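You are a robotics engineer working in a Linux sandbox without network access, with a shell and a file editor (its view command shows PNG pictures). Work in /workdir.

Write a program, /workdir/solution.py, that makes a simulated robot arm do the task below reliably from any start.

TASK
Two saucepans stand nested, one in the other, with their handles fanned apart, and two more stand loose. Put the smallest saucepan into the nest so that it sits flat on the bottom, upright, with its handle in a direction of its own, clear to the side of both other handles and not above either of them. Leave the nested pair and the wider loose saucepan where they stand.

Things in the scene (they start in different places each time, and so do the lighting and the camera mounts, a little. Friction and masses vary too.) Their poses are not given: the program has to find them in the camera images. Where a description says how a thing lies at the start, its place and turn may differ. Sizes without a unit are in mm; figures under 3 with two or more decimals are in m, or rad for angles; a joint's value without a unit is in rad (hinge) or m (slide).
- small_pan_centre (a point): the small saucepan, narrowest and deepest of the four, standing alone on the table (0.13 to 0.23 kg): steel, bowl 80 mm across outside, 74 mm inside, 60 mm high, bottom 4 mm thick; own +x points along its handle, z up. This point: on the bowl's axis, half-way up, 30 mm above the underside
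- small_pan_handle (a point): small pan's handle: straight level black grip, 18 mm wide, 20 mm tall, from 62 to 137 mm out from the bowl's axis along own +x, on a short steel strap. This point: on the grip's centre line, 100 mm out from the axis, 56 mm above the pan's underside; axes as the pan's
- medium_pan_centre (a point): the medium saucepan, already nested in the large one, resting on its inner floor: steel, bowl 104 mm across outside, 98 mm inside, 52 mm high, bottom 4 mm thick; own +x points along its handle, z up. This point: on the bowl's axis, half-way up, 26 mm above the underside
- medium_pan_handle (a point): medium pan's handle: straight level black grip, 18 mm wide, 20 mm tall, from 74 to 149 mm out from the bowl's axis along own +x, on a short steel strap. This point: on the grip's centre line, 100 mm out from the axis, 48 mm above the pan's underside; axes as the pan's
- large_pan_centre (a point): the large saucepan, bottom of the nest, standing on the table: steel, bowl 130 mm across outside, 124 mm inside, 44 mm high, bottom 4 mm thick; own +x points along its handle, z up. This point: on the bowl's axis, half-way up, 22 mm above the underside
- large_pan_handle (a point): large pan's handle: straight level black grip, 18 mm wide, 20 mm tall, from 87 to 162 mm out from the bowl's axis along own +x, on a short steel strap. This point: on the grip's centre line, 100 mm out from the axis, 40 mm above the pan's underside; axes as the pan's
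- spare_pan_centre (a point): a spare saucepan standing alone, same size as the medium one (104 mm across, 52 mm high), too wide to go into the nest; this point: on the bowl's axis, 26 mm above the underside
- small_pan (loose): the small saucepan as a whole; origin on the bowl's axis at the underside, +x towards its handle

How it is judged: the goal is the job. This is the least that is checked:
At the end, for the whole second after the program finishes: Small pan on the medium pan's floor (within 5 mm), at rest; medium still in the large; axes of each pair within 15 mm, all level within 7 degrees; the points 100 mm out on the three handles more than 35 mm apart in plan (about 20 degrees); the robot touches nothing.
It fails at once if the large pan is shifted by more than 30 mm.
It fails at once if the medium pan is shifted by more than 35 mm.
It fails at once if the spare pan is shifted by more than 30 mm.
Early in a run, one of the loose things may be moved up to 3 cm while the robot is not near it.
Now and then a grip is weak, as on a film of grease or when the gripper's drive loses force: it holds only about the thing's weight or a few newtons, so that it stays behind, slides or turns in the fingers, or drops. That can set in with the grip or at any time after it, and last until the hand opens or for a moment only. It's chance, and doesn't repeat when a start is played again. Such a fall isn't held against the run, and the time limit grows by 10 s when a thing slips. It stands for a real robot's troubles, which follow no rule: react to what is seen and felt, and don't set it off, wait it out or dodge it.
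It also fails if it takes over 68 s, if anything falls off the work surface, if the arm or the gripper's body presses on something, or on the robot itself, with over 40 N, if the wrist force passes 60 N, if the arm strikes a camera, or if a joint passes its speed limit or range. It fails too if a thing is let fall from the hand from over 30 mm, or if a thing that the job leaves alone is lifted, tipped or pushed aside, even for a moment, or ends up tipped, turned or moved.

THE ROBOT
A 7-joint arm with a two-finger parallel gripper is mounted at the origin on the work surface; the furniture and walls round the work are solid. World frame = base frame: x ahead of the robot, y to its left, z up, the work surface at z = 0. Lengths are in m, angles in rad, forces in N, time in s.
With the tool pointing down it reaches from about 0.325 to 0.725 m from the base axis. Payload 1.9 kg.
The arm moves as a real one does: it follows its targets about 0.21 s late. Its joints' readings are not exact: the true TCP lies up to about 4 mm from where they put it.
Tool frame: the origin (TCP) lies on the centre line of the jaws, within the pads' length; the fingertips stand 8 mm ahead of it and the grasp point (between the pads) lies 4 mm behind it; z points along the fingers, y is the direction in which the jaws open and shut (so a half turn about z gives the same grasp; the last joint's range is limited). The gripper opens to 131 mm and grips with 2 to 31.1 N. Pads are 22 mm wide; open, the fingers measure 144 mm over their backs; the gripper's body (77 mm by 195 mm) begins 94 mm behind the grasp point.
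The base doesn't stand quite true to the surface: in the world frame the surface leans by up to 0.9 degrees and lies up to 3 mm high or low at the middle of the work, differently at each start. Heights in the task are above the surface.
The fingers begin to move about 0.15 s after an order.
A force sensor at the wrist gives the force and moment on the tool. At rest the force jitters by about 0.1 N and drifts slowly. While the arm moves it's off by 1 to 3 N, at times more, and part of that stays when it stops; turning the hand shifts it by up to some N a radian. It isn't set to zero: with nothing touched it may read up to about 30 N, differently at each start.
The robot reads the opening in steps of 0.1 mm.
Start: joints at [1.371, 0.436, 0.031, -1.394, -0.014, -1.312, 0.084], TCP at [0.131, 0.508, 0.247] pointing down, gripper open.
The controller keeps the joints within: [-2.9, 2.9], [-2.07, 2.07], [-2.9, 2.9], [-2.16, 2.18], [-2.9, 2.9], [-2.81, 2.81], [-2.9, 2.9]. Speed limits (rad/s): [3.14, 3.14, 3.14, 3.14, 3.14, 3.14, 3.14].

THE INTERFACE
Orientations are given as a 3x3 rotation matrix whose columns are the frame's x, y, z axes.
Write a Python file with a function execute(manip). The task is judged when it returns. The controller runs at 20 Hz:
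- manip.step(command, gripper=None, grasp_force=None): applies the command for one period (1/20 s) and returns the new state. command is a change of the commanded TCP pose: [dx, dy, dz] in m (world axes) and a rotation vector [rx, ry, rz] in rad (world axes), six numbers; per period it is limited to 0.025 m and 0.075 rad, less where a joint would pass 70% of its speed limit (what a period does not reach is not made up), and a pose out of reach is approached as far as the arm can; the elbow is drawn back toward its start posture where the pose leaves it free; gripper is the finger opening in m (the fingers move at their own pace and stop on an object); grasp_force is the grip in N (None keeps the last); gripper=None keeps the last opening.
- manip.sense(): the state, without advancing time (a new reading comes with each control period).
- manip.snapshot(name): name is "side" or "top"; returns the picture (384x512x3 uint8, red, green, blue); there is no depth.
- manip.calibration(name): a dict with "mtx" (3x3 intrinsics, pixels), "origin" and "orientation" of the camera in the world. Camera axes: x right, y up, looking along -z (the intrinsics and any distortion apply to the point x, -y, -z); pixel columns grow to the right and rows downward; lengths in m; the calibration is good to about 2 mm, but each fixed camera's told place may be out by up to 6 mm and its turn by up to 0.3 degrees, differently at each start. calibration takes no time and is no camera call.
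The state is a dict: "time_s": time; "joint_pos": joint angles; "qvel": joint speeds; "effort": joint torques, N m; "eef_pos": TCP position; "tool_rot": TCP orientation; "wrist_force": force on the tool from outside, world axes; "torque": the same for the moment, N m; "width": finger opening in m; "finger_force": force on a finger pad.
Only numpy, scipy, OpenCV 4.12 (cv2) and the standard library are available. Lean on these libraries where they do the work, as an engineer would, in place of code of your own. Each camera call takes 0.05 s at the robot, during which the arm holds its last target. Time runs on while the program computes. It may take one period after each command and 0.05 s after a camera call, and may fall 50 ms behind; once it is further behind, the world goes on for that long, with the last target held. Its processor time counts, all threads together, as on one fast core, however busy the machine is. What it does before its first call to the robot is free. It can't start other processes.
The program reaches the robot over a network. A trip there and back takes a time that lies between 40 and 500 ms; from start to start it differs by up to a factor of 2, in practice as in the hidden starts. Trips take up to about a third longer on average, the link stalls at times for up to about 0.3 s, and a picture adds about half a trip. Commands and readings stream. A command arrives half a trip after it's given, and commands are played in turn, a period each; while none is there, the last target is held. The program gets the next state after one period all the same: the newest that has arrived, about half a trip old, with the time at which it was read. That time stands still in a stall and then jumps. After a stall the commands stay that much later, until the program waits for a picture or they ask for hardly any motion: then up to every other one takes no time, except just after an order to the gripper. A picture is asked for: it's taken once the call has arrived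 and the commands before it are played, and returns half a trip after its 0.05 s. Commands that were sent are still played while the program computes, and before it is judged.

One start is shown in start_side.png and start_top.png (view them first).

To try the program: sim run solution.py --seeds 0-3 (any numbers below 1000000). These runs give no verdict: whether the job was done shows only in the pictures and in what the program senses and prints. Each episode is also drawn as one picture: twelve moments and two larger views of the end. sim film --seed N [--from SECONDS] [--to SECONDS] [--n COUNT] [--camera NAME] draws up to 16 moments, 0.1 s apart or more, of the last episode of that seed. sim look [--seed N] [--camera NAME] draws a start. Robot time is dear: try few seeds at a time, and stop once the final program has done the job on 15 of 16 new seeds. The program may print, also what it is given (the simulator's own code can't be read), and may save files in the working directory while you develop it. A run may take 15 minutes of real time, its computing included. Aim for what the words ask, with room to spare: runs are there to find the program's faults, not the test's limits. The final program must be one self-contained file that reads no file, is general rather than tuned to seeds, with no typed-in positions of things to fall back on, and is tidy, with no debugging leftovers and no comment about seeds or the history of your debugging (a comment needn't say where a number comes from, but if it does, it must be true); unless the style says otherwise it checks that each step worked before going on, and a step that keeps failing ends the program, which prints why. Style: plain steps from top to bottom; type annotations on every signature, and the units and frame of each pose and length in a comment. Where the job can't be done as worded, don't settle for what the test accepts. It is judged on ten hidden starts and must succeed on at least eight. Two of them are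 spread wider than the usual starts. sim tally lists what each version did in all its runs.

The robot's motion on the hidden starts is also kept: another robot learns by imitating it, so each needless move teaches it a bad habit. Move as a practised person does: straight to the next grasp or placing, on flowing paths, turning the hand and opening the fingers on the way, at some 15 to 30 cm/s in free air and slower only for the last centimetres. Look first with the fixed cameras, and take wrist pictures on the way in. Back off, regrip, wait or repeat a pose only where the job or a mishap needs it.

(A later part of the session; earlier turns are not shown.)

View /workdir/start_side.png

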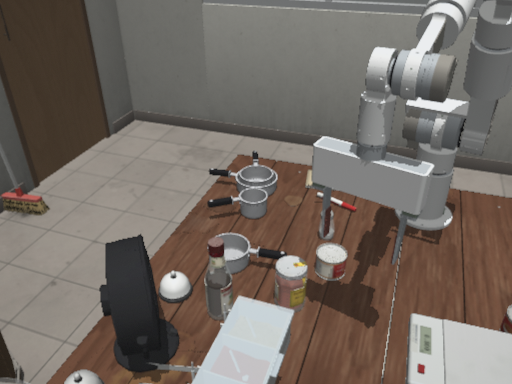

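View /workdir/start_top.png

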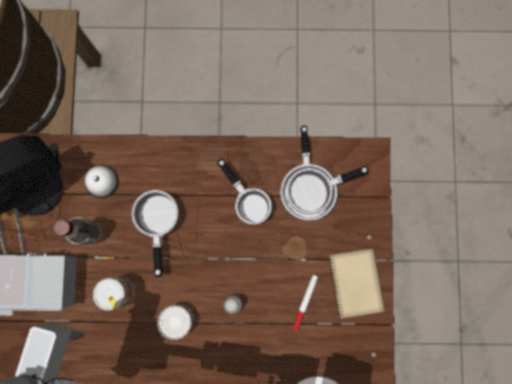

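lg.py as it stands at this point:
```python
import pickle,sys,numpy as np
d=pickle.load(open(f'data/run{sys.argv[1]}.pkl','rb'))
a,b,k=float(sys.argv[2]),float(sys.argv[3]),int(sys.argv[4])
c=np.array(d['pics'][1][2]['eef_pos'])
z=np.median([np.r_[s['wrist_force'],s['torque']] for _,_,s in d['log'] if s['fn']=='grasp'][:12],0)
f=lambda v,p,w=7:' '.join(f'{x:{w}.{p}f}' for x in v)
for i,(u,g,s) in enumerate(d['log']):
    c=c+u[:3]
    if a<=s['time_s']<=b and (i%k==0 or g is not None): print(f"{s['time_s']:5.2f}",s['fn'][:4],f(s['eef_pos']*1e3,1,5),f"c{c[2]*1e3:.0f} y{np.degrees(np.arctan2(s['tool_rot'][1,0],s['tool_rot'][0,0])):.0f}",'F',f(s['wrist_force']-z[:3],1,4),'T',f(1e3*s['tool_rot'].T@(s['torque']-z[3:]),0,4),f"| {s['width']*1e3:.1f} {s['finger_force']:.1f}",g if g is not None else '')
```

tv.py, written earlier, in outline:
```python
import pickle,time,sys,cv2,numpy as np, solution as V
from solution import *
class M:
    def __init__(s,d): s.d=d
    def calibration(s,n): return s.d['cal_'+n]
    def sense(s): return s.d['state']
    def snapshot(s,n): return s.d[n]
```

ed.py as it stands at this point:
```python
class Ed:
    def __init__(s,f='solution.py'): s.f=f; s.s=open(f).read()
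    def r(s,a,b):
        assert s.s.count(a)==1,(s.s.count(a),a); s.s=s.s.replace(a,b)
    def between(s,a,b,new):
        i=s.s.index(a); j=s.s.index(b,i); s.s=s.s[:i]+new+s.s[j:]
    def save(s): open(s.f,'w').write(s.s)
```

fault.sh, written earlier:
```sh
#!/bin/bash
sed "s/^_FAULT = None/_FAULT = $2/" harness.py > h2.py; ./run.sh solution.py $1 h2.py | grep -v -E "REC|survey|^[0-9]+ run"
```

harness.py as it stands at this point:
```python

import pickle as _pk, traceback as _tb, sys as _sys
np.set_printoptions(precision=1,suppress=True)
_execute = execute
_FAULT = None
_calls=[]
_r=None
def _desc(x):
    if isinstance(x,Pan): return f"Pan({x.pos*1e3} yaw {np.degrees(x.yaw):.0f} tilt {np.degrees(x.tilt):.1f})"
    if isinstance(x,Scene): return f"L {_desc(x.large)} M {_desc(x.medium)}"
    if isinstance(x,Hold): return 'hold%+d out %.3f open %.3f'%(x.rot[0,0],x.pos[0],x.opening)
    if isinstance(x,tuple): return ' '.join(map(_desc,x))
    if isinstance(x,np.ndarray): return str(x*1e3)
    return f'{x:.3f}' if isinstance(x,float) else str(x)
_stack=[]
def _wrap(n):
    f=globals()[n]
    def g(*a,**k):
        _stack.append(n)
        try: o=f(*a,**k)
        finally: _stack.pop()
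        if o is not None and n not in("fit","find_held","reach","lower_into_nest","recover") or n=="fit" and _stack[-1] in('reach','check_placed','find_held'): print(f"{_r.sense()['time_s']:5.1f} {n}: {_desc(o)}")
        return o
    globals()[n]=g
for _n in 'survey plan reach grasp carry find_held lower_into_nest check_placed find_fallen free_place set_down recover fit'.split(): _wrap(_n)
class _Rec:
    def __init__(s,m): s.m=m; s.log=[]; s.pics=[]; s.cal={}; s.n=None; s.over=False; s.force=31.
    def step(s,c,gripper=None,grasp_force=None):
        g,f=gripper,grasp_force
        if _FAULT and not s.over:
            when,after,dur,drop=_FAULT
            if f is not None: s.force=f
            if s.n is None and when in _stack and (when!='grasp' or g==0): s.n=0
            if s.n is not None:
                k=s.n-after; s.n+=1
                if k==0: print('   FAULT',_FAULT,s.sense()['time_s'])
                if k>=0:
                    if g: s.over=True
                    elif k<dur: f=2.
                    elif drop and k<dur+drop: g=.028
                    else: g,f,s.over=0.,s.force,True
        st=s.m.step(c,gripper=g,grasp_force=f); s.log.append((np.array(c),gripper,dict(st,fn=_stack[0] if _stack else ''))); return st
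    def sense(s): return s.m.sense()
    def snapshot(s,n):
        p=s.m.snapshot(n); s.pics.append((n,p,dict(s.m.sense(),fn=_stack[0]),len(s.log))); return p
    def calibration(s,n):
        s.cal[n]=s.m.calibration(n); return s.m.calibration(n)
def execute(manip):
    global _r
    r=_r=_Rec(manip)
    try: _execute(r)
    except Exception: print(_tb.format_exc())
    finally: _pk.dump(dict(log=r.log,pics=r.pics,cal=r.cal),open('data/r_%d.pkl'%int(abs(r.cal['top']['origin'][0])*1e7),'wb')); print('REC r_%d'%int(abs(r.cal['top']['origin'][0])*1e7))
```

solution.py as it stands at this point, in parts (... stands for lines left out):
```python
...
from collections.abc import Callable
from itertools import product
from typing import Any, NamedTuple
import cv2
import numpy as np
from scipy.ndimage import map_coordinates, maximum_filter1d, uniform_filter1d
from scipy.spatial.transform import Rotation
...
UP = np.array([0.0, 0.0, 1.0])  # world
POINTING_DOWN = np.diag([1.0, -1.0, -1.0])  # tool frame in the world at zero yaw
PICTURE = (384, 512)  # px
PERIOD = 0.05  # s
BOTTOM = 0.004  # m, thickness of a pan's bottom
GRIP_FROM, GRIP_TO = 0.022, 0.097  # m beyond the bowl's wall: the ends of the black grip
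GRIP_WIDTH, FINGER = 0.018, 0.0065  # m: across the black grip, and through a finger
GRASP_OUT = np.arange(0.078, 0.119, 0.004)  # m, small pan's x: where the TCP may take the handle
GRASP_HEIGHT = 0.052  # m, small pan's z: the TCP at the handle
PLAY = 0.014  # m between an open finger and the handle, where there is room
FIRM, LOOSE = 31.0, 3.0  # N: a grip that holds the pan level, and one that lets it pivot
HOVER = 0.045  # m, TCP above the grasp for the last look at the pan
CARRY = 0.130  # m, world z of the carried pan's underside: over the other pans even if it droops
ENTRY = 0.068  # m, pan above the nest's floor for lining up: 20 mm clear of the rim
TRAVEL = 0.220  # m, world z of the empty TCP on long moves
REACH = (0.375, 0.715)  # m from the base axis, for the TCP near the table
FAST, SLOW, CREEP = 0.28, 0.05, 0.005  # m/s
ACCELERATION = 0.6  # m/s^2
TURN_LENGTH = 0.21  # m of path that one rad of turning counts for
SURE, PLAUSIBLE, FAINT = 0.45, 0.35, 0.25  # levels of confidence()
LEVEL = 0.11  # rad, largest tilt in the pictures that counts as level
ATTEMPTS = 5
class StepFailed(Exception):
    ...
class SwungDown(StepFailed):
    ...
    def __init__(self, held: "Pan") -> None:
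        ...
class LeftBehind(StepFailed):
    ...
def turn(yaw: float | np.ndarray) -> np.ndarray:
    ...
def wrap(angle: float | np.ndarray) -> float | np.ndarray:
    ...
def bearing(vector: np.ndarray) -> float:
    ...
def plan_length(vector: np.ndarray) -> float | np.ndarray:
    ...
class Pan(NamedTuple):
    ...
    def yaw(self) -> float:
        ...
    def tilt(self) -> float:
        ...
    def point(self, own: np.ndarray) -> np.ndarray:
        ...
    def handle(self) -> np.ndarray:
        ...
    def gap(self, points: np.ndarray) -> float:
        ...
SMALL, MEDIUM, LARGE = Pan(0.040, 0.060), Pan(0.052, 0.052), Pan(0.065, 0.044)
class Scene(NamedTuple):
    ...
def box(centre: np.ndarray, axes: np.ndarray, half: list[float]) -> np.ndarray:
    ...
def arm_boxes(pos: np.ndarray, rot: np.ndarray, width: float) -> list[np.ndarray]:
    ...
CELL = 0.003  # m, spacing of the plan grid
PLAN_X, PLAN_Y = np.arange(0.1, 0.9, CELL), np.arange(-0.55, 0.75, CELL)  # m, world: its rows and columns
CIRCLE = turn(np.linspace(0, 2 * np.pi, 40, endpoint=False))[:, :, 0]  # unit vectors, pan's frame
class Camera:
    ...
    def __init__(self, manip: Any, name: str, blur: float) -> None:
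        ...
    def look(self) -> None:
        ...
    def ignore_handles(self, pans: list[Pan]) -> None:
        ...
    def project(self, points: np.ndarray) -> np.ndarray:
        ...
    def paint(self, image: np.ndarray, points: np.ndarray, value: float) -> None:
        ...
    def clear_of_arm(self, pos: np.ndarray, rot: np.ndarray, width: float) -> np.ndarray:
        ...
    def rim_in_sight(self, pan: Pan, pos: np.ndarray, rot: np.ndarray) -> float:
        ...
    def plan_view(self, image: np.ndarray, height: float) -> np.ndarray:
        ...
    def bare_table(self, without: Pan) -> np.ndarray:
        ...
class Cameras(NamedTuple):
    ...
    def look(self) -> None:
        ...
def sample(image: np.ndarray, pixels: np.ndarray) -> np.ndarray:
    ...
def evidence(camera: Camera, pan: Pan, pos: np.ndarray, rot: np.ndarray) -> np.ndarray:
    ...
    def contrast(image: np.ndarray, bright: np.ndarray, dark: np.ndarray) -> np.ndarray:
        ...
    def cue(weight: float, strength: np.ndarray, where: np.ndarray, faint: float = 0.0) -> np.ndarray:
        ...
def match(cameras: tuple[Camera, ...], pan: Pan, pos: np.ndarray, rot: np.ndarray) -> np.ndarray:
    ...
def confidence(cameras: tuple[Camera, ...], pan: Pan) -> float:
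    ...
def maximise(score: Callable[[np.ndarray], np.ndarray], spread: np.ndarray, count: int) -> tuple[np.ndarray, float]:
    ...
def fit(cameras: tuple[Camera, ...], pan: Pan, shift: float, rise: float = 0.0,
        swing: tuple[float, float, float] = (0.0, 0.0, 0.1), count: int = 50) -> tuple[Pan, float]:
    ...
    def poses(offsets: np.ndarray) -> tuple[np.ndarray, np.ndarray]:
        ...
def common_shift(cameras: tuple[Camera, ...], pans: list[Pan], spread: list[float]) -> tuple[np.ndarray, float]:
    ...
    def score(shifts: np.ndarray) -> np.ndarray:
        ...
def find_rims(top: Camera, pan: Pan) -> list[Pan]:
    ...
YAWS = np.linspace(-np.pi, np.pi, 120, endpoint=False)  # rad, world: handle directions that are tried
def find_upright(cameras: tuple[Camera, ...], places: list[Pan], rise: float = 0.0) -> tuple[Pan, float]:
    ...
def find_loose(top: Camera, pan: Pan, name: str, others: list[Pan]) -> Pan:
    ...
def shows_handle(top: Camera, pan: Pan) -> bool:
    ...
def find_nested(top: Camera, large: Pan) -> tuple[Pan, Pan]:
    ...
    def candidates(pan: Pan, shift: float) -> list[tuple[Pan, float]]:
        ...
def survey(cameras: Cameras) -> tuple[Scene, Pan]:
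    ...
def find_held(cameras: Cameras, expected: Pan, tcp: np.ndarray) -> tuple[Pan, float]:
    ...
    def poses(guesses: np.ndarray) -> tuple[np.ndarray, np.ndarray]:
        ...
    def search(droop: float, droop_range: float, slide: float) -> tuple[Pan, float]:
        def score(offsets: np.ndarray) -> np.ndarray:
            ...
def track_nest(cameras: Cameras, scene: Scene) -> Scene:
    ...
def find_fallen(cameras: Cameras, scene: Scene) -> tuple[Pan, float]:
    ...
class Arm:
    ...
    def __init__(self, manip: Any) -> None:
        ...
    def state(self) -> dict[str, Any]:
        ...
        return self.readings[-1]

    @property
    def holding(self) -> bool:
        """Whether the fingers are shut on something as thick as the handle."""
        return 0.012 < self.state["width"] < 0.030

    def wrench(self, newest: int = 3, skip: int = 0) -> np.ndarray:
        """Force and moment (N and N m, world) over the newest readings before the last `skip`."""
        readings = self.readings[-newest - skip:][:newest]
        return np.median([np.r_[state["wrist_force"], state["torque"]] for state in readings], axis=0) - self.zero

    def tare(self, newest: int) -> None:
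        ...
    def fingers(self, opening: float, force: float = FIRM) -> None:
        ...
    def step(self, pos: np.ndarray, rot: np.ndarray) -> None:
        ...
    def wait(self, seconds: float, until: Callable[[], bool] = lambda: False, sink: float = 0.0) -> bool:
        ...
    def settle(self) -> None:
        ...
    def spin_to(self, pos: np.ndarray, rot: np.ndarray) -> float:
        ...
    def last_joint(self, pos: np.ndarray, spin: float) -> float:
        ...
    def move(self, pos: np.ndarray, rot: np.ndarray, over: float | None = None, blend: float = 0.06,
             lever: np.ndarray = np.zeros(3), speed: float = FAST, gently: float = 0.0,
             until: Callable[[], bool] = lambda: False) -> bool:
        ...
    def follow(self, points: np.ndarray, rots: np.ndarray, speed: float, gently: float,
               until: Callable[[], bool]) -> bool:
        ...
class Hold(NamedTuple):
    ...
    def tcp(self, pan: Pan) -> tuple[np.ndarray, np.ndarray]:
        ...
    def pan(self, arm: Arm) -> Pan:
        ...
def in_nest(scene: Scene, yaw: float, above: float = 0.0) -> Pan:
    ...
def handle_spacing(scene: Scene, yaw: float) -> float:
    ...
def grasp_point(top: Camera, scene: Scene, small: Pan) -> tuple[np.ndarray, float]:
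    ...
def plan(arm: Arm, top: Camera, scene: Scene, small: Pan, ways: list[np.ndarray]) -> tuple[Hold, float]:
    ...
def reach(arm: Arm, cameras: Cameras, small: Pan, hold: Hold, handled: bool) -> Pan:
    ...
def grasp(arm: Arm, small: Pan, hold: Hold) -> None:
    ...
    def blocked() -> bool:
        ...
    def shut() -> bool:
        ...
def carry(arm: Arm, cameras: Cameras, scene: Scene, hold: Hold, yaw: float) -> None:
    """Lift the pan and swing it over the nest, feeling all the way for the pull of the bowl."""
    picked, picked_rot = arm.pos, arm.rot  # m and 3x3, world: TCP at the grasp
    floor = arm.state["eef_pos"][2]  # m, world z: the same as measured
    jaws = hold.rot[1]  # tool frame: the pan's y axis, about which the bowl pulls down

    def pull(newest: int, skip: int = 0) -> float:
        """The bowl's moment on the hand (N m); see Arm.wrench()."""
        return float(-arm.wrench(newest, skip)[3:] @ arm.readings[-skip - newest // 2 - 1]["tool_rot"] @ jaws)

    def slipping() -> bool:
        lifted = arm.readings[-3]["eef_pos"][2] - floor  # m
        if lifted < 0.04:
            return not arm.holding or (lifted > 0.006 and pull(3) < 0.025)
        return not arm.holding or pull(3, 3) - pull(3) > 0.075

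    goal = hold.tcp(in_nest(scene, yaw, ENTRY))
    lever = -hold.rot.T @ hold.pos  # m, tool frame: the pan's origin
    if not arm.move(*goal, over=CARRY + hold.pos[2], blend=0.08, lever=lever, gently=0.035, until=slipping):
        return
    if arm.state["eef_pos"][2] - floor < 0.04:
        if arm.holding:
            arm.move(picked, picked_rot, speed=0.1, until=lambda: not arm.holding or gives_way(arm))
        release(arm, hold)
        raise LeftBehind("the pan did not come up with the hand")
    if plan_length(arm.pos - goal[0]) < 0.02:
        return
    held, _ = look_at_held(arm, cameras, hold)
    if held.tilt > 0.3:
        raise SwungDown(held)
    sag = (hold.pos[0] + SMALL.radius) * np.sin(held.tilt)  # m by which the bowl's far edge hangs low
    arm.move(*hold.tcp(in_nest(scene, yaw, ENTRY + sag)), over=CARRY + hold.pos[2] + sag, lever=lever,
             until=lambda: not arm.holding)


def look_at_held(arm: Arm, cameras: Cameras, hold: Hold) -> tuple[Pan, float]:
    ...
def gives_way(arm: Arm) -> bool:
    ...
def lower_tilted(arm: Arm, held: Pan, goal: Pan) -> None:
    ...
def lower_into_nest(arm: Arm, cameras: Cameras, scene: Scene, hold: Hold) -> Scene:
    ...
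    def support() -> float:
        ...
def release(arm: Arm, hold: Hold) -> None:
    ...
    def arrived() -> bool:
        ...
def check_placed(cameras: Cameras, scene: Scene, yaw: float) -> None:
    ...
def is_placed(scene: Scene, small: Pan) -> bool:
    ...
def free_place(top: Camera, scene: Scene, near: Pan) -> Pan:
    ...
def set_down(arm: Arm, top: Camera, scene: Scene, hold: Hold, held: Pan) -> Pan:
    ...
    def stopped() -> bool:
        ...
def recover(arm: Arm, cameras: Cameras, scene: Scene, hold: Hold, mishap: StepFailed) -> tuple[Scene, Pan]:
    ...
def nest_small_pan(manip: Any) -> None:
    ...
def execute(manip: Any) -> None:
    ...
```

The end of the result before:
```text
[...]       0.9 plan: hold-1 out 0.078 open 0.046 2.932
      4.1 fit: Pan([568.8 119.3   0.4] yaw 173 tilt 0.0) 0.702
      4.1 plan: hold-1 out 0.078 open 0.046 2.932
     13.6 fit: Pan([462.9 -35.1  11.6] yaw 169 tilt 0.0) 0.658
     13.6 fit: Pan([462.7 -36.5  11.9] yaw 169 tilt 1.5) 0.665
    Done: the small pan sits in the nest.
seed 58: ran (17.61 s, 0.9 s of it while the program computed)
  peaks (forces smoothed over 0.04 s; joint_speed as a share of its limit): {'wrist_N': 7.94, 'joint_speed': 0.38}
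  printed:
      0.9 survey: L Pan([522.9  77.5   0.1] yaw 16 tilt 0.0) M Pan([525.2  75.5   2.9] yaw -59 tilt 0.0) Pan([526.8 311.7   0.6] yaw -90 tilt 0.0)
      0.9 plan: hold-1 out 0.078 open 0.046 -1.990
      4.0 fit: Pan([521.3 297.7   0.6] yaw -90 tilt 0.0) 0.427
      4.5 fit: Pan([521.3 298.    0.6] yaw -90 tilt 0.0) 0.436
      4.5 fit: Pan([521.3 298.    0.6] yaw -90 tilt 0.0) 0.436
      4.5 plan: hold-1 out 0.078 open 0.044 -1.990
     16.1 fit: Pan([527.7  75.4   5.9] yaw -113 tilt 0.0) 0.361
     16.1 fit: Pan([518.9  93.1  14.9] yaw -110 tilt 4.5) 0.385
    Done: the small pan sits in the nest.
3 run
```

```bash
cd /workdir; sed -i 's/n not in("fit","find_held",/n not in("fit",/' harness.py; python3 t7.py 58; python3 lg.py 58 7.6 9.6 2; ./fault.sh 16 "('grasp',0,999,0)"; ./fault.sh 18 "('carry',36,999,0)"; ./fault.sh 24 "('carry',40,3,0)"; ./fault.sh 22 "('lower_into_nest',0,3,10)"
```

```text
58 reach 0.43 null 0.25 | held [-0.2  3.9  2.5] t1 0.27| held [ 3.2 -0.7  1.9] t0 0.29| 0.36 0.38| ok
 7.67 carr 520.7 213.9 163.2 c177 y89 F  0.4  0.5 -1.2 T   16  -94   -6 | 17.9 30.7 
 7.75 carr 520.3 208.9 170.9 c177 y89 F  0.2 -0.4 -0.6 T  -13 -150    2 | 17.9 30.7 
 7.86 carr 518.7 204.2 175.2 c177 y88 F -0.1  0.7 -1.9 T   13  -21  -16 | 17.9 30.7 
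 7.96 carr 517.4 192.5 179.1 c177 y87 F -0.1  0.4 -1.9 T  -13  -19   10 | 17.9 30.7 
 8.04 carr 515.5 176.8 180.5 c177 y85 F -0.5  0.3 -1.5 T   -2  -69   -2 | 17.9 30.7 
 9.31 carr 500.8  63.5 181.7 c177 y73 F -0.2  0.2 -1.5 T  -20 -113    5 | 17.9 30.7 
 9.39 carr 500.8  63.5 181.7 c178 y73 F -0.2 -0.1 -1.6 T   -6 -109   -7 | 17.9 30.7 
 9.50 carr 500.8  63.4 181.8 c178 y73 F -0.2  0.1 -1.6 T  -13 -109    8 | 17.9 30.7 
seed 16: ran (23.12 s, 0.55 s of it while the program computed)
  peaks (forces smoothed over 0.04 s; joint_speed as a share of its limit): {'wrist_N': 13.43, 'joint_speed': 0.28}
  printed:
      1.4 plan: hold+1 out 0.078 open 0.046 1.780
      4.5 fit: Pan([452.3  85.9   0.4] yaw 96 tilt 0.0) 0.476
      4.5 plan: hold+1 out 0.078 open 0.046 1.780
       FAULT ('grasp', 0, 999, 0) 5.475
    Mishap: the pan did not come up with the hand.
      9.9 plan: hold+1 out 0.078 open 0.046 1.780
     10.6 fit: Pan([449.5  84.2   0.4] yaw 96 tilt 0.0) 0.547
     11.2 fit: Pan([449.4  84.5   0.4] yaw 96 tilt 0.0) 0.612
     11.3 fit: Pan([449.4  84.5   0.4] yaw 96 tilt 0.0) 0.612
     11.3 plan: hold+1 out 0.078 open 0.046 1.780
     16.4 find_held: Pan([445.1 -50.6  78.8] yaw 102 tilt 0.5) 0.559
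     21.6 fit: Pan([445.1 -45.1   9.7] yaw 101 tilt 0.0) 0.548
     21.6 fit: Pan([445.3 -46.7   9.9] yaw 101 tilt 1.5) 0.559
    Done: the small pan sits in the nest.
seed 16 drawn, picture: /workdir/pics/film_48_16.png
seed 18: ran (24.93 s, 0.84 s of it while the program computed)
  peaks (forces smoothed over 0.04 s; joint_speed as a share of its limit): {'wrist_N': 8.39, 'joint_speed': 0.3}
  printed:
      0.9 plan: hold-1 out 0.078 open 0.046 1.885
      4.2 fit: Pan([593.1 334.1   0.8] yaw -146 tilt 0.0) 0.561
      4.2 plan: hold-1 out 0.078 open 0.046 1.885
       FAULT ('carry', 36, 999, 0) 7.6333
      9.2 find_held: Pan([492.6 169.2  89.1] yaw 153 tilt 59.1) 0.233
    Mishap: the pan has swung down in the fingers.
      9.2 free_place: Pan([493. 170.   0.] yaw 153 tilt 0.0)
     13.5 set_down: Pan([493. 170.   0.] yaw 153 tilt 0.0)
     13.5 plan: hold-1 out 0.078 open 0.046 1.885
     14.2 fit: Pan([503.8 173.    0. ] yaw 153 tilt 0.0) 0.588
     14.6 fit: Pan([503.9 173.3   0. ] yaw 153 tilt 0.0) 0.614
     14.6 fit: Pan([503.5 173.2   0. ] yaw 151 tilt 0.0) 0.641
     14.6 plan: hold-1 out 0.078 open 0.046 1.885
     19.5 find_held: Pan([555.   -6.3 110.7] yaw 109 tilt 0.3) 0.482
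     23.5 fit: Pan([561.8 -24.    6.7] yaw 107 tilt 0.0) 0.440
     23.5 fit: Pan([562.4 -17.7   9.3] yaw 107 tilt 5.8) 0.461
    Done: the small pan sits in the nest.
seed 18 drawn, picture: /workdir/pics/film_49_18.png
seed 24: ran (27.02 s, 0.64 s of it while the program computed)
  peaks (forces smoothed over 0.04 s; joint_speed as a share of its limit): {'wrist_N': 9.66, 'joint_speed': 0.28}
  printed:
      0.9 plan: hold+1 out 0.078 open 0.046 0.942
      3.9 fit: Pan([508.9 215.6   2.9] yaw 68 tilt 0.0) 0.532
      3.9 plan: hold+1 out 0.078 open 0.046 0.942
       FAULT ('carry', 40, 3, 0) 7.6083
      9.3 find_held: Pan([482.6 -13.9  77.7] yaw 55 tilt 40.7) 0.377
    Mishap: the pan has swung down in the fingers.
      9.3 free_place: Pan([520. 191.   0.] yaw 55 tilt 0.0)
     14.7 set_down: Pan([520. 191.   0.] yaw 55 tilt 0.0)
     14.7 plan: hold+1 out 0.078 open 0.046 0.942
     15.5 fit: Pan([523.6 194.7   0. ] yaw 55 tilt 0.0) 0.569
     15.9 fit: Pan([523.  194.4   0. ] yaw 55 tilt 0.0) 0.702
     15.9 fit: Pan([523.  194.4   0. ] yaw 55 tilt 0.0) 0.703
     15.9 plan: hold+1 out 0.078 open 0.046 0.942
     21.0 find_held: Pan([450.5 -87.6  71.2] yaw 54 tilt 0.6) 0.595
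     25.6 fit: Pan([451.7 -86.7   5.7] yaw 57 tilt 0.0) 0.666
     25.6 fit: Pan([452.5 -87.    5.7] yaw 57 tilt 0.8) 0.667
    Done: the small pan sits in the nest.
seed 24 drawn, picture: /workdir/pics/film_50_24.png
seed 22: ran (17.96 s, 1.87 s of it while the program computed)
  peaks (forces smoothed over 0.04 s; joint_speed as a share of its limit): {'wrist_N': 2.29, 'joint_speed': 0.49}
  printed:
      1.0 plan: hold+1 out 0.078 open 0.046 1.047
      3.9 fit: Pan([408.2 236.    0.4] yaw -3 tilt 0.0) 0.652
      3.9 plan: hold+1 out 0.078 open 0.046 1.047
       FAULT ('lower_into_nest', 0, 3, 10) 8.3833
      9.8 find_held: Pan([548.3  33.4  42.3] yaw 60 tilt 30.7) 0.329
    Mishap: the tilted pan did not go down into the nest.
     16.5 find_fallen: Pan([531.2  15.5   8.7] yaw 85 tilt 0.0) 0.543
    Done: the small pan sits in the nest.
seed 22 drawn, picture: /workdir/pics/film_51_22.png
```

```bash
cd /workdir; cat > t8.py <<'E'
from tv import *
import glob
for f in sorted(glob.glob('data/run*.pkl')):
    L=[x[2] for x in pickle.load(open(f,'rb'))['log']]
    segs=[];cur=[]
    for x in L:
        if x['fn']=='carry':
            if x['eef_pos'][2]>.07 and (not cur or 0<x['time_s']-cur[-1]['time_s']<.6): cur.append(x)
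        elif cur: segs.append(cur); cur=[]
    z=np.median([x['torque'] for x in L if x['fn']=='grasp'][:12],0); zf=np.median([x['wrist_force'] for x in L if x['fn']=='grasp'][:12],0)
    for S in segs:
        if len(S)<12: continue
        T=np.array([(x['torque']-z)@x['tool_rot'][:,1] for x in S]); sg=np.sign(T[0]); T*=sg
        X=np.array([x['tool_rot'][:,0]*sg for x in S]); F=np.array([x['wrist_force']-zf for x in S]); t=np.array([x['time_s'] for x in S]); P=np.array([x['eef_pos'] for x in S])
        Fx=(F*X).sum(1)
        drop=lambda T:max(np.median(T[i-6:i-3])-np.median(T[i-3:i]) for i in range(6,len(T)+1))
        drop2=lambda T:max(np.min(T[i-5:i-2])-np.max(T[i-2:i]) for i in range(6,len(T)+1))
        drop3=lambda T:max(np.min(T[i-6:i-3])-np.max(T[i-2:i]) for i in range(6,len(T)+1))
        print(f[8:-4],'pull %.2f'%T[:3].mean(),np.array([drop(T+k*Fx) for k in (0,-.03,-.06,.03)]),np.array([drop2(T),drop3(T),drop3(T-.04*Fx)]))
E
python3 t8.py
```

```text
0 pull 0.14 [0.043 0.033 0.035 0.061] [0.022 0.031 0.023]
10 pull 0.10 [0.029 0.018 0.038 0.069] [0.02  0.02  0.017]
100 pull 0.11 [0.022 0.045 0.049 0.039] [0.018 0.018 0.03 ]
101 pull 0.09 [0.051 0.032 0.049 0.041] [0.016 0.013 0.023]
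102 pull 0.12 [0.064 0.061 0.055 0.085] [0.035 0.064 0.037]
103 pull 0.11 [0.02  0.027 0.037 0.061] [0.008 0.008 0.017]
104 pull 0.14 [0.041 0.05  0.071 0.064] [0.027 0.031 0.035]
105 pull 0.08 [0.039 0.047 0.057 0.05 ] [0.027 0.036 0.038]
106 pull 0.10 [0.017 0.029 0.058 0.03 ] [0.006 0.01  0.03 ]
107 pull 0.12 [0.029 0.046 0.076 0.042] [0.003 0.004 0.023]
11 pull 0.01 [0.004 0.019 0.036 0.013] [-0.002 -0.007  0.02 ]
11 pull 0.13 [0.032 0.038 0.065 0.045] [0.015 0.016 0.04 ]
13 pull 0.16 [0.177 0.175 0.183 0.179] [0.158 0.158 0.136]
14 pull 0.15 [0.15  0.132 0.127 0.167] [0.129 0.129 0.106]
15 pull 0.11 [0.199 0.154 0.132 0.258] [0.147 0.183 0.126]
15 pull 0.10 [0.035 0.056 0.073 0.013] [0.019 0.019 0.046]
16 pull 0.02 [0.01  0.026 0.034 0.018] [ 0.001 -0.     0.002]
16 pull 0.09 [0.075 0.038 0.033 0.095] [0.049 0.059 0.024]
18 pull 0.08 [0.168 0.195 0.183 0.171] [0.162 0.16  0.177]
18 pull 0.09 [0.084 0.058 0.044 0.113] [0.061 0.069 0.037]
2 pull 0.07 [0.041 0.031 0.025 0.056] [0.033 0.033 0.009]
20 pull 0.08 [0.038 0.045 0.052 0.049] [0.033 0.033 0.033]
22 pull 0.13 [0.042 0.046 0.052 0.044] [0.037 0.039 0.024]
23 pull 0.13 [0.046 0.029 0.043 0.071] [0.017 0.022 0.02 ]
24 pull 0.16 [0.335 0.326 0.309 0.345] [0.273 0.334 0.288]
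24 pull 0.17 [0.065 0.044 0.06  0.109] [0.043 0.053 0.044]
25 pull 0.09 [0.048 0.051 0.072 0.044] [0.017 0.017 0.036]
3 pull 0.09 [0.04  0.059 0.08  0.049] [0.036 0.02  0.023]
4 pull 0.12 [0.04  0.05  0.065 0.063] [0.03  0.03  0.023]
5 pull 0.15 [0.036 0.042 0.052 0.053] [0.017 0.02  0.006]
52 pull 0.14 [0.112 0.111 0.11  0.113] [0.025 0.034 0.028]
58 pull 0.11 [0.086 0.067 0.063 0.113] [0.069 0.072 0.048]
59 pull 0.14 [0.038 0.028 0.042 0.055] [0.022 0.028 0.008]
6 pull 0.12 [0.048 0.033 0.05  0.062] [0.017 0.027 0.029]
7 pull 0.12 [0.013 0.023 0.027 0.038] [ 0.002 -0.002 -0.015]
77 pull 0.08 [0.017 0.033 0.066 0.022] [0.007 0.008 0.012]
8 pull 0.13 [0.064 0.035 0.06  0.088] [0.036 0.05  0.025]
9 pull 0.20 [0.393 0.371 0.35  0.412] [0.165 0.262 0.234]
```

```bash
cd /workdir; python3 - <<'E'
from ed import Ed
e=Ed()
e.between("    jaws = hold.rot[1]","    goal = hold.tcp(in_nest",'''
    def pull(state: dict[str, Any]) -> float:
        """The bowl's moment about the jaws (N m), less roughly what the hand's own inertia adds."""
        force, moment = arm.load(state).reshape(2, 3) @ state["tool_rot"] @ hold.rot.T  # N and N m, pan's frame
        return float(-moment[1] - 0.04 * force[0])

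    def slipping() -> bool:
        """Whether the pull fails to come with the lift, or suddenly goes."""
        pulls = [pull(state) for state in arm.readings[-6:]]
        lifted = arm.readings[-3]["eef_pos"][2] - floor  # m
        if lifted < 0.02:
            return not arm.holding or (lifted > 0.006 and np.median(pulls[-3:]) < 0.025)
        return not arm.holding or min(pulls[:3]) - max(pulls[-2:]) > 0.07

''')
e.between("    def wrench(","    def tare(",'''    def load(self, state: dict[str, Any]) -> np.ndarray:
        """Force and moment on the hand (N and N m, world) in one reading."""
        return np.r_[state["wrist_force"], state["torque"]] - self.zero

    def wrench(self, newest: int) -> np.ndarray:
        """The median load (N and N m, world) of the newest readings."""
        return np.median([self.load(state) for state in self.readings[-newest:]], axis=0)

''')
e.save()
E
awk 'length>120{print FILENAME":"NR}' solution.py; wc -l solution.py; sed -n '1,60p;455,900p' solution.py
```

```text
solution.py:402
solution.py:482
solution.py:591
solution.py:665
solution.py:715
solution.py:816
solution.py:855
952 solution.py
"""Put the small saucepan into the nested pair, with its handle in a direction of its own.

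The pans are found by fitting their known shapes to the two fixed cameras. The small pan is taken
by its handle, carried over the nest, lined up by sight and lowered until it is felt to stand.
Lengths are in m, angles in rad, forces in N; "world" is the robot's base frame.
"""

from collections.abc import Callable
from itertools import product
from typing import Any, NamedTuple

import cv2
import numpy as np
from scipy.ndimage import map_coordinates, maximum_filter1d, uniform_filter1d
from scipy.spatial.transform import Rotation

cv2.setNumThreads(1)

UP = np.array([0.0, 0.0, 1.0])  # world
POINTING_DOWN = np.diag([1.0, -1.0, -1.0])  # tool frame in the world at zero yaw
PICTURE = (384, 512)  # px
PERIOD = 0.05  # s

BOTTOM = 0.004  # m, thickness of a pan's bottom
GRIP_FROM, GRIP_TO = 0.022, 0.097  # m beyond the bowl's wall: the ends of the black grip
GRIP_WIDTH, FINGER = 0.018, 0.0065  # m: across the black grip, and through a finger
GRASP_OUT = np.arange(0.078, 0.119, 0.004)  # m, small pan's x: where the TCP may take the handle
GRASP_HEIGHT = 0.052  # m, small pan's z: the TCP at the handle
PLAY = 0.014  # m between an open finger and the handle, where there is room
FIRM, LOOSE = 31.0, 3.0  # N: a grip that holds the pan level, and one that lets it pivot

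HOVER = 0.045  # m, TCP above the grasp for the last look at the pan
CARRY = 0.130  # m, world z of the carried pan's underside: over the other pans even if it droops
ENTRY = 0.068  # m, pan above the nest's floor for lining up: 20 mm clear of the rim
TRAVEL = 0.220  # m, world z of the empty TCP on long moves
REACH = (0.375, 0.715)  # m from the base axis, for the TCP near the table
FAST, SLOW, CREEP = 0.28, 0.05, 0.005  # m/s
ACCELERATION = 0.6  # m/s^2
TURN_LENGTH = 0.21  # m of path that one rad of turning counts for

SURE, PLAUSIBLE, FAINT = 0.45, 0.35, 0.25  # levels of confidence()
LEVEL = 0.11  # rad, largest tilt in the pictures that counts as level
ATTEMPTS = 5


class StepFailed(Exception):
    """A step of the job did not work; the message says why."""


class SwungDown(StepFailed):
    """The pan hangs tilted in the fingers."""

    def __init__(self, held: "Pan") -> None:
        super().__init__("the pan has swung down in the fingers")
        self.held = held


class LeftBehind(StepFailed):
    """The pan was not picked up, and still stands where it stood."""

        held = swung if swung_score > held_score + 0.012 else held
    return held, confidence(cameras, held)


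def track_nest(cameras: Cameras, scene: Scene) -> Scene:
    """The scene with the nest where the latest pictures show it, should it have been moved."""
    shift, gain = common_shift(cameras, [scene.large, scene.medium], [0.033, 0.033, 0.0])  # m, world
    if gain < 0.025:
        return scene
    large, medium = (pan._replace(pos=pan.pos + shift) for pan in (scene.large, scene.medium))
    return scene._replace(large=large, medium=medium)


def find_fallen(cameras: Cameras, scene: Scene) -> tuple[Pan, float]:
    """The small pan wherever it has come to rest, upright or leaning on a pan, and the confidence."""
    bowls = [scene.medium, scene.spare]
    for camera in cameras:
        camera.ignore_handles([scene.large, *bowls])
    places = [place for place in find_rims(cameras.top, SMALL)
              if all(plan_length(place.pos - bowl.pos) > bowl.radius for bowl in bowls)]
    upright, leaning = [find_upright(cameras, places, 0.008)], []
    for bowl, yaw in product(bowls, YAWS[::12]):
        inside = SMALL._replace(pos=bowl.pos + BOTTOM * UP, rot=turn(yaw), nested=True)
        upright.append(fit(cameras, inside, 0.012, 0.003, (0, 0, 0.35)))
        guess, _ = fit(cameras, inside._replace(pos=inside.pos + 0.014 * UP), 0.035, 0.018, (0.6, 0.6, 0.35), 200)
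        leaning.append(fit(cameras, guess, 0.006, 0.006, (0.15, 0.15, 0.1)))
    found = upright + [(pan, score - 0.05) for pan, score in leaning]
    return max(((pan, score * shows_handle(cameras.top, pan)) for pan, score in found), key=lambda candidate: candidate[1])


# ---------------------------------------------------------------- moving


class Arm:
    """Smooth motion of the commanded TCP pose, and what the wrist and fingers feel."""

    def __init__(self, manip: Any) -> None:
        self.manip = manip
        self.readings = [manip.sense()]
        self.pos = np.array(self.state["eef_pos"])  # m, world: commanded TCP position
        self.rot = np.array(self.state["tool_rot"])  # commanded tool frame in the world
        self.start = (self.pos, self.rot)  # m and 3x3, world: a TCP pose out of the cameras' way
        self.zero = np.zeros(6)  # N and N m, world: what the wrist reads with an empty hand
        self.order: dict[str, float] = {}

    @property
    def state(self) -> dict[str, Any]:
        """The newest reading."""
        return self.readings[-1]

    @property
    def holding(self) -> bool:
        """Whether the fingers are shut on something as thick as the handle."""
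        return 0.012 < self.state["width"] < 0.030

    def load(self, state: dict[str, Any]) -> np.ndarray:
        """Force and moment on the hand (N and N m, world) in one reading."""
        return np.r_[state["wrist_force"], state["torque"]] - self.zero

    def wrench(self, newest: int) -> np.ndarray:
        """The median load (N and N m, world) of the newest readings."""
        return np.median([self.load(state) for state in self.readings[-newest:]], axis=0)

    def tare(self, newest: int) -> None:
        """Take the newest readings as those of the empty hand."""
        self.zero = self.zero + self.wrench(newest)

    def fingers(self, opening: float, force: float = FIRM) -> None:
        """Order an opening (m) and a grip (N); the order goes out with the next step."""
        self.order = {"gripper": opening, "grasp_force": force}

    def step(self, pos: np.ndarray, rot: np.ndarray) -> None:
        """Command a TCP pose (m and 3x3, world) for one period."""
        state = self.manip.step(np.r_[pos - self.pos, Rotation.from_matrix(rot @ self.rot.T).as_rotvec()], **self.order)
        self.pos, self.rot, self.order = pos, rot, {}
        if state["time_s"] > self.state["time_s"]:
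            self.readings.append(state)

    def wait(self, seconds: float, until: Callable[[], bool] = lambda: False, sink: float = 0.0) -> bool:
        """Hold the pose, or sink at `sink` m/s, for at most so long. True if `until` came about."""
        for _ in range(round(seconds / PERIOD)):
            self.step(self.pos - sink * PERIOD * UP, self.rot)
            if until():
                return True
        return False

    def settle(self) -> None:
        """Wait for rest and take the measured pose as the commanded one, which can drift from it."""
        if np.abs(self.manip.sense()["qvel"]).max() > 0.03:
            self.wait(0.6, lambda: np.abs(self.state["qvel"]).max() < 0.03)
        self.readings.append(self.manip.sense())
        self.pos, self.rot = np.array(self.state["eef_pos"]), np.array(self.state["tool_rot"])

    def spin_to(self, pos: np.ndarray, rot: np.ndarray) -> float:
        """The least turn (rad, about world z) to a TCP pose (m, world) that the last joint allows."""
        spin = wrap(bearing(rot[:, 0]) - bearing(self.rot[:, 0]))
        joint = self.last_joint(pos, spin)
        return spin + 2 * np.pi * np.round(joint / (2 * np.pi))

    def last_joint(self, pos: np.ndarray, spin: float) -> float:
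        """About where the last joint (rad) is once the TCP is at pos (m, world), turned by `spin` rad."""
        return wrap(bearing(self.pos) - bearing(self.rot[:, 0])) + wrap(bearing(pos) - bearing(self.pos)) - spin

    def move(self, pos: np.ndarray, rot: np.ndarray, over: float | None = None, blend: float = 0.06,
             lever: np.ndarray = np.zeros(3), speed: float = FAST, gently: float = 0.0,
             until: Callable[[], bool] = lambda: False) -> bool:
        """Go to a TCP pose (m and 3x3, world) in one flowing motion. True if `until` cut it short.

        With `over` (m, world z) the path crosses at that height, its corners rounded over `blend` m.
        The hand turns about the point `lever` (m, tool frame). The first `gently` m are slow.
        """
        spin = self.spin_to(pos, rot)
        lean = Rotation.from_matrix(turn(-spin) @ rot @ self.rot.T).as_rotvec()
        first, last = np.r_[self.pos + self.rot @ lever, 0.0], np.r_[pos + rot @ lever, 1.0]  # m, world; share turned
        keys = np.array([first, last] if over is None else [first, first, last, last])
        if over is not None:
            keys[1:3, 2] += np.maximum(over - np.array([self.pos[2], pos[2]]), 0)
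        scale = [1, 1, 1, TURN_LENGTH * (abs(spin) + np.linalg.norm(lean))]
        along = np.r_[0, np.cumsum(np.linalg.norm(np.diff(keys, axis=0) * scale, axis=1) + 1e-6)]  # m
        marks = np.arange(-blend, along[-1] + blend, 0.001)  # m
        path = np.array([np.interp(marks, along, column) for column in keys.T]).T
        path = uniform_filter1d(path, round(blend / 0.001), axis=0, mode="nearest")
        rots = turn(spin * path[:, 3]) @ Rotation.from_rotvec(np.outer(path[:, 3], lean)).as_matrix() @ self.rot
        return self.follow(path[:, :3] - rots @ lever, rots, speed, gently, until)

    def follow(self, points: np.ndarray, rots: np.ndarray, speed: float, gently: float,
               until: Callable[[], bool]) -> bool:
        """Run through closely spaced TCP poses (m and 3x3, world) from rest to rest; see move()."""
        turns = Rotation.from_matrix(rots[1:] @ rots[:-1].transpose(0, 2, 1)).as_rotvec()  # rad, world
        shifts = np.diff(points, axis=0)  # m, world
        lengths = np.maximum(np.linalg.norm(shifts, axis=1), TURN_LENGTH * np.linalg.norm(turns, axis=1)) + 1e-9  # m
        along = np.cumsum(lengths) - lengths / 2  # m
        bend = np.linalg.norm(np.gradient(shifts / lengths[:, None], along, axis=0), axis=1)  # 1/m
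        limit = np.minimum(np.where(along < gently, SLOW, speed) ** 2, ACCELERATION / (bend + 1e-6))  # (m/s)^2
        gained = 2 * ACCELERATION * along  # (m/s)^2
        speeding = gained + np.minimum.accumulate(np.minimum(limit - gained, 0))
        braking = np.minimum.accumulate(np.minimum(limit + gained, 2 * ACCELERATION * lengths.sum())[::-1])[::-1] - gained
        speeds = np.sqrt(np.maximum(np.minimum(speeding, braking), CREEP**2))  # m/s
        times = np.r_[0, np.cumsum(lengths / speeds)]  # s
        ticks = np.linspace(0, times[-1], int(times[-1] / PERIOD) + 2)[1:]
        for mark in np.interp(ticks, times, np.arange(len(times))):
            i = min(int(mark), len(lengths) - 1)
            part = mark - i
            self.step(points[i] + part * shifts[i], Rotation.from_rotvec(part * turns[i]).as_matrix() @ rots[i])
            if until():
                return True
        return False


class Hold(NamedTuple):
    """How the level pan sits in the hand."""

    pos: np.ndarray  # m, pan's frame: the TCP
    rot: np.ndarray  # the tool frame in the pan's frame
    opening: float  # m between the fingers before they shut

    def tcp(self, pan: Pan) -> tuple[np.ndarray, np.ndarray]:
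        """The TCP pose (m and 3x3, world) that goes with the pan's."""
        return pan.point(self.pos), pan.rot @ self.rot

    def pan(self, arm: Arm) -> Pan:
        """The small pan where the commanded TCP pose puts it."""
        rot = arm.rot @ self.rot.T
        return SMALL._replace(pos=arm.pos - rot @ self.pos, rot=rot)


# ---------------------------------------------------------------- the steps


def in_nest(scene: Scene, yaw: float, above: float = 0.0) -> Pan:
    """The small pan centred `above` m over the nest's floor, its handle towards `yaw` (rad, world)."""
    return SMALL._replace(pos=scene.medium.pos + (BOTTOM + above) * UP, rot=turn(yaw))


def handle_spacing(scene: Scene, yaw: float) -> float:
    """Angle (rad) from a direction (rad, world) to the nearer of the nest's two handles."""
    return min(abs(wrap(yaw - pan.yaw)) for pan in (scene.large, scene.medium))


def grasp_point(top: Camera, scene: Scene, small: Pan) -> tuple[np.ndarray, float]:
    """Where to take the handle (m, pan's frame), as near the bowl as there is room, and the opening (m)."""
    along, across = np.meshgrid(np.linspace(-0.016, 0.016, 9), np.arange(-0.05, 0.051, 0.002))  # m, pan's frame
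    patch = np.c_[along.ravel(), across.ravel(), np.full(along.size, GRASP_HEIGHT)]
    taken = sample(scene.bare, top.project(small.point(patch + np.outer(GRASP_OUT, [1, 0, 0])[:, None]))) < 0.5
    room = np.where(taken, np.abs(patch[:, 1]), np.inf).min(1)  # m from the handle's middle to a neighbour
    play = np.clip((room - GRIP_WIDTH / 2 - FINGER) / 2, 0.0, PLAY)  # m on both sides of a finger
    best = np.argmax(play - 0.1 * GRASP_OUT)
    return np.array([GRASP_OUT[best], 0.0, GRASP_HEIGHT]), GRIP_WIDTH + 2 * max(play[best], 0.007)


def plan(arm: Arm, top: Camera, scene: Scene, small: Pan, ways: list[np.ndarray]) -> tuple[Hold, float]:
    """Choose the grasp, from `ways` (tool frames in the pan's), and the handle's direction (rad, world).

    Wanted: wide of the other handles, little turning, and the bowl in the top camera's sight.
    """
    point, opening = grasp_point(top, scene, small)
    holds = [Hold(point, way, opening) for way in ways]
    options = []
    for yaw in YAWS[::2]:
        goal, spacing = in_nest(scene, yaw, ENTRY), handle_spacing(scene, yaw)
        place, place_rot = holds[0].tcp(goal)  # m and 3x3, world
        if spacing < 0.95 or not REACH[0] < plan_length(place) < REACH[1]:
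            continue
        if scene.spare.gap(goal.handle()) < 0.025 or scene.spare.gap(place[None]) < 0.045:
            continue
        visible = top.rim_in_sight(goal, place, place_rot)
        for hold in holds:
            pick, pick_rot = hold.tcp(small)  # m and 3x3, world
            to_pick, to_place = arm.spin_to(pick, pick_rot), arm.spin_to(*hold.tcp(goal))
            if max(abs(arm.last_joint(pick, to_pick)), abs(arm.last_joint(place, to_place))) < 2.65:
                cost = 0.4 * abs(to_pick) + abs(to_place - to_pick) + 2 * max(1.25 - spacing, 0) + 6 * max(0.5 - visible, 0)
                options.append((cost, hold, float(yaw)))
    if not options:
        raise StepFailed("no free direction for the handle is within reach")
    return min(options, key=lambda option: option[0])[1:]


def reach(arm: Arm, cameras: Cameras, small: Pan, hold: Hold, handled: bool) -> Pan:
    """Bring the open fingers to just above the handle, and see where the pan is by now.

    One clear picture will do, unless the pan has been `handled` and so may have turned.
    """
    pos, rot = hold.tcp(small)  # m and 3x3, world
    arm.fingers(hold.opening)
    far = plan_length(pos - arm.pos) > 0.06
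    arm.move(pos - HOVER * rot[:, 2], rot, over=TRAVEL if far else None, blend=0.2)

    better, other = cameras if cameras.top.rim_in_sight(small, arm.pos, arm.rot) > 0.4 else cameras[::-1]
    better.look()
    seen, score = fit((better,), small, 0.036, swing=(0, 0, 0), count=120)
    if score > SURE and not handled:
        return seen

    other.look()
    seen, _ = fit(cameras, small, 0.040, swing=(0, 0, 0), count=150)
    turned, _ = fit(cameras, seen, 0.004, swing=(0, 0, 0.7), count=40)
    gain = np.diff(match(cameras, small, np.array([seen.pos, turned.pos]), np.array([seen.rot, turned.rot])))[0]
    seen = turned if gain > 0.035 else seen
    if confidence(cameras, seen) < FAINT + 0.05:
        raise StepFailed("the small pan is no longer where it was seen")
    return seen


def grasp(arm: Arm, small: Pan, hold: Hold) -> None:
    """Go down round the handle and shut the fingers on it."""
    def blocked() -> bool:
        return arm.wrench(2)[2] > 8.0 and arm.state["width"] > GRIP_WIDTH + 0.002

    def shut() -> bool:
        width, before = arm.state["width"], arm.readings[-2]["width"]  # m
        return width < GRIP_WIDTH + 0.005 and abs(width - before) < 0.0005

    pos, rot = hold.tcp(small)  # m and 3x3, world
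    opening = hold.opening  # m
    for _ in range(2):
        arm.settle()
        arm.tare(1)
        count = len(arm.readings)
        arm.fingers(opening)
        speed = 0.15 if hold.opening > GRIP_WIDTH + 0.018 else 0.025  # m/s: feel the way where it is tight
        if not arm.move(pos, rot, over=arm.pos[2] if small.tilt < LEVEL else None, blend=0.03, speed=speed, until=blocked):
            arm.wait(0.1)
            arm.tare(len(arm.readings) - count + 1)
            arm.fingers(0.0)
            arm.wait(2.0, lambda: shut() or blocked())
        if arm.holding and not blocked():
            return
        print("A finger has landed on a neighbour." if blocked() else "The fingers have missed the handle.")
        opening = max(opening + (-0.010 if blocked() else 0.012), GRIP_WIDTH + 0.008)
        arm.fingers(max(arm.state["width"], GRIP_WIDTH + 0.008))
        arm.move(pos - HOVER * rot[:, 2], rot)
        arm.wait(0.3)
    raise LeftBehind("the handle could not be grasped")


def carry(arm: Arm, cameras: Cameras, scene: Scene, hold: Hold, yaw: float) -> None:
    """Lift the pan and swing it over the nest, feeling all the way for the pull of the bowl."""
    picked, picked_rot = arm.pos, arm.rot  # m and 3x3, world: TCP at the grasp
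    floor = arm.state["eef_pos"][2]  # m, world z: the same as measured

    def pull(state: dict[str, Any]) -> float:
        """The bowl's moment about the jaws (N m), less roughly what the hand's own inertia adds."""
        force, moment = arm.load(state).reshape(2, 3) @ state["tool_rot"] @ hold.rot.T  # N and N m, pan's frame
        return float(-moment[1] - 0.04 * force[0])

    def slipping() -> bool:
        """Whether the pull fails to come with the lift, or suddenly goes."""
        pulls = [pull(state) for state in arm.readings[-6:]]
        lifted = arm.readings[-3]["eef_pos"][2] - floor  # m
        if lifted < 0.02:
            return not arm.holding or (lifted > 0.006 and np.median(pulls[-3:]) < 0.025)
        return not arm.holding or min(pulls[:3]) - max(pulls[-2:]) > 0.07

    goal = hold.tcp(in_nest(scene, yaw, ENTRY))
    lever = -hold.rot.T @ hold.pos  # m, tool frame: the pan's origin
    if not arm.move(*goal, over=CARRY + hold.pos[2], blend=0.08, lever=lever, gently=0.035, until=slipping):
        return
    if arm.state["eef_pos"][2] - floor < 0.04:
        if arm.holding:
            arm.move(picked, picked_rot, speed=0.1, until=lambda: not arm.holding or gives_way(arm))
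        release(arm, hold)
        raise LeftBehind("the pan did not come up with the hand")
    if plan_length(arm.pos - goal[0]) < 0.02:
        return
    held, _ = look_at_held(arm, cameras, hold)
    if held.tilt > 0.3:
        raise SwungDown(held)
    sag = (hold.pos[0] + SMALL.radius) * np.sin(held.tilt)  # m by which the bowl's far edge hangs low
    arm.move(*hold.tcp(in_nest(scene, yaw, ENTRY + sag)), over=CARRY + hold.pos[2] + sag, lever=lever,
             until=lambda: not arm.holding)


def look_at_held(arm: Arm, cameras: Cameras, hold: Hold) -> tuple[Pan, float]:
    """Let the arm come to rest and see how the pan sits in the fingers; also the confidence."""
    arm.wait(0.15)
    if arm.holding:
        cameras.look()
        arm.settle()
    if not arm.holding:
        raise StepFailed("the pan has dropped")
    return find_held(cameras, hold.pan(arm), arm.pos)


def gives_way(arm: Arm) -> bool:
    """Loosen the grip once a tilted pan touches down, so that it can pivot. True if it jams even so."""
    push = arm.wrench(2)[2]  # N, world z
    if push > 2.5 and arm.state["finger_force"] > 2 * LOOSE:
        arm.fingers(0.0, LOOSE)
    return push > 20.0


def lower_tilted(arm: Arm, held: Pan, goal: Pan) -> None:
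    """Feed a pan that sits askew in the fingers into the nest, and let it pivot level on the floor."""
    down = goal.point(held.rot.T @ (arm.pos - held.pos))  # m, world: TCP once the pan stands level
    arm.move(arm.pos + (goal.pos - held.pos) * [1, 1, 0], arm.rot, speed=SLOW)
    if arm.move(down, arm.rot, speed=SLOW, until=lambda: not arm.holding or gives_way(arm)):
        raise StepFailed("the tilted pan did not go down into the nest")
    arm.fingers(0.0, LOOSE)


def lower_into_nest(arm: Arm, cameras: Cameras, scene: Scene, hold: Hold) -> Scene:
    """Line the pan up with the nest by sight and lower it until it is felt to stand."""
    def support() -> float:
        """How hard something pushes the pan up (N, world z)."""
        return arm.wrench(2)[2] - hanging[2]

    for trust in (1.0, 0.3, 1.0):  # share of the seen misalignment that is corrected
        held, score = look_at_held(arm, cameras, hold)
        scene = track_nest(cameras, scene)
        goal = in_nest(scene, held.yaw)
        if held.tilt > 0.7:
            raise SwungDown(held)
        if held.tilt > LEVEL:
            lower_tilted(arm, held, goal)
            return scene

        rim = held.height * UP  # m, pan's frame
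        down = arm.pos + goal.point(rim) - held.point(rim)  # m, world: TCP with the pan on the floor
        down[:2] += (1 - trust) * (goal.point(hold.pos) - down)[:2]
        hanging = arm.wrench(3)  # N and N m, world
        speed = 0.08 if score > FAINT + 0.05 and trust == 1.0 else 0.035  # m/s
        if not arm.move(down + 0.001 * UP, arm.rot, over=arm.pos[2], blend=0.02, speed=speed, until=lambda: support() > 2.0):
            arm.wait(2.5, lambda: support() > 1.2, sink=CREEP)
        if not arm.holding:
            raise StepFailed("the pan has dropped")
        early = arm.readings[-2]["eef_pos"][2] - down[2]  # m above the floor's expected height
        if early < 0.014:
            arm.step(np.r_[down[:2], min(down[2] + early + 0.001, arm.pos[2] + 0.02)], arm.rot)
            return scene
        print("Something was felt above the nest's floor; lining the pan up again.")
        arm.move(np.r_[arm.pos[:2], down[2] + ENTRY], arm.rot, speed=0.15)
    raise StepFailed("the pan does not go down into the nest")


def release(arm: Arm, hold: Hold) -> None:
    """Open the fingers once the arm is down, and draw them up clear of the handle."""
    def arrived() -> bool:
        return arm.state["eef_pos"][2] < arm.pos[2] + 0.005 or not arm.holding

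    if not arrived():
        arm.wait(0.8, arrived)
    arm.fingers(hold.opening)
    if not arm.wait(2.0, lambda: arm.state["width"] > 0.024):
        raise StepFailed("the fingers do not open")
    arm.move(arm.pos - HOVER * arm.rot[:, 2], arm.rot)


def check_placed(cameras: Cameras, scene: Scene, yaw: float) -> None:
    """See that the pan stands level on the nest's floor with its handle to the side of the others."""
    cameras.look()
    scene = track_nest(cameras, scene)
    level, score = fit(cameras, in_nest(scene, yaw)._replace(nested=True), 0.010, 0.003, (0, 0, 0.2), 80)
    free, free_score = fit(cameras, level, 0.015, 0.020, (0.4, 0.4, 0.2), 150)
    if score < FAINT or not is_placed(scene, free if free_score > score + 0.1 else level):
        raise StepFailed("the pan is not seen to sit flat in the nest")


def is_placed(scene: Scene, small: Pan) -> bool:
    """Whether the small pan, as seen, is where the job wants it."""
    off = small.pos - in_nest(scene, small.yaw).pos  # m, world
    return plan_length(off) < 0.02 and abs(off[2]) < 0.007 and small.tilt < LEVEL and handle_spacing(scene, small.yaw) > 0.7


# ---------------------------------------------------------------- after a mishap


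def free_place(top: Camera, scene: Scene, near: Pan) -> Pan:
    """The small pan, turned as `near`, on the nearest patch of bare table with room for the fingers."""
    room = CELL * cv2.distanceTransform(np.uint8(top.plan_view(scene.bare, 0.03) > 0.5), cv2.DIST_L2, 5)  # m
    rows, columns = np.nonzero(room > SMALL.radius + 0.025)
    places = np.c_[PLAN_X[rows], PLAN_Y[columns], np.zeros(len(rows))]  # m, world
    rot = turn(near.yaw)
    for out in (GRASP_OUT[0], SMALL.radius + GRIP_TO):  # m along the handle
        points = places + out * rot[:, 0]  # m, world
        clear = map_coordinates(room, ((points[:, :2] - [PLAN_X[0], PLAN_Y[0]]) / CELL).T, order=1) > 0.04
        places = places[clear & (plan_length(points) > REACH[0]) & (plan_length(points) < REACH[1])]
    if not len(places):
        raise StepFailed("there is no free place to set the pan down")
    return SMALL._replace(pos=places[np.argmin(plan_length(places - near.pos))], rot=rot)


def set_down(arm: Arm, top: Camera, scene: Scene, hold: Hold, held: Pan) -> Pan:
    """Stand a pan that hangs in the fingers on its lowest edge, roll it back upright, and let go."""
    place = free_place(top, scene, held._replace(rot=hold.pan(arm).rot))
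    edge = np.array([-SMALL.radius, 0.0, 0.0])  # m, pan's frame: the underside's far edge
    to_tcp = held.rot.T @ (arm.pos - held.point(edge))  # m, pan's frame
    droop = max(np.arctan2(held.rot[2, 0], held.rot[2, 2]), 0.02)  # rad
    rolls = place.rot @ Rotation.from_rotvec(np.outer(np.linspace(droop, 0, 60), [0, -1, 0])).as_matrix()
    arc = place.point(edge) + rolls @ to_tcp  # m, world: the TCP's path
    rot = place.rot @ hold.rot

    def stopped() -> bool:
        return gives_way(arm) or not arm.holding

    over = arc[0, 2] + 0.08 if plan_length(arc[0] - arm.pos) > 0.02 else None  # m, world z
    if arm.move(arc[0] + 0.01 * UP, rot, over=over, speed=0.15, until=lambda: not arm.holding):
        raise StepFailed("the pan has dropped")
    path = np.r_[np.linspace(arm.pos, arc[0], 10, endpoint=False), arc]  # m, world
    arm.follow(path, np.tile(rot, (len(path), 1, 1)), 0.07, 0.02, stopped)
    release(arm, hold)
    return place


def recover(arm: Arm, cameras: Cameras, scene: Scene, hold: Hold, mishap: StepFailed) -> tuple[Scene, Pan]:
    """Set the pan down if it is still held; if not, get out of the cameras' way and find it."""
    if arm.holding:
```

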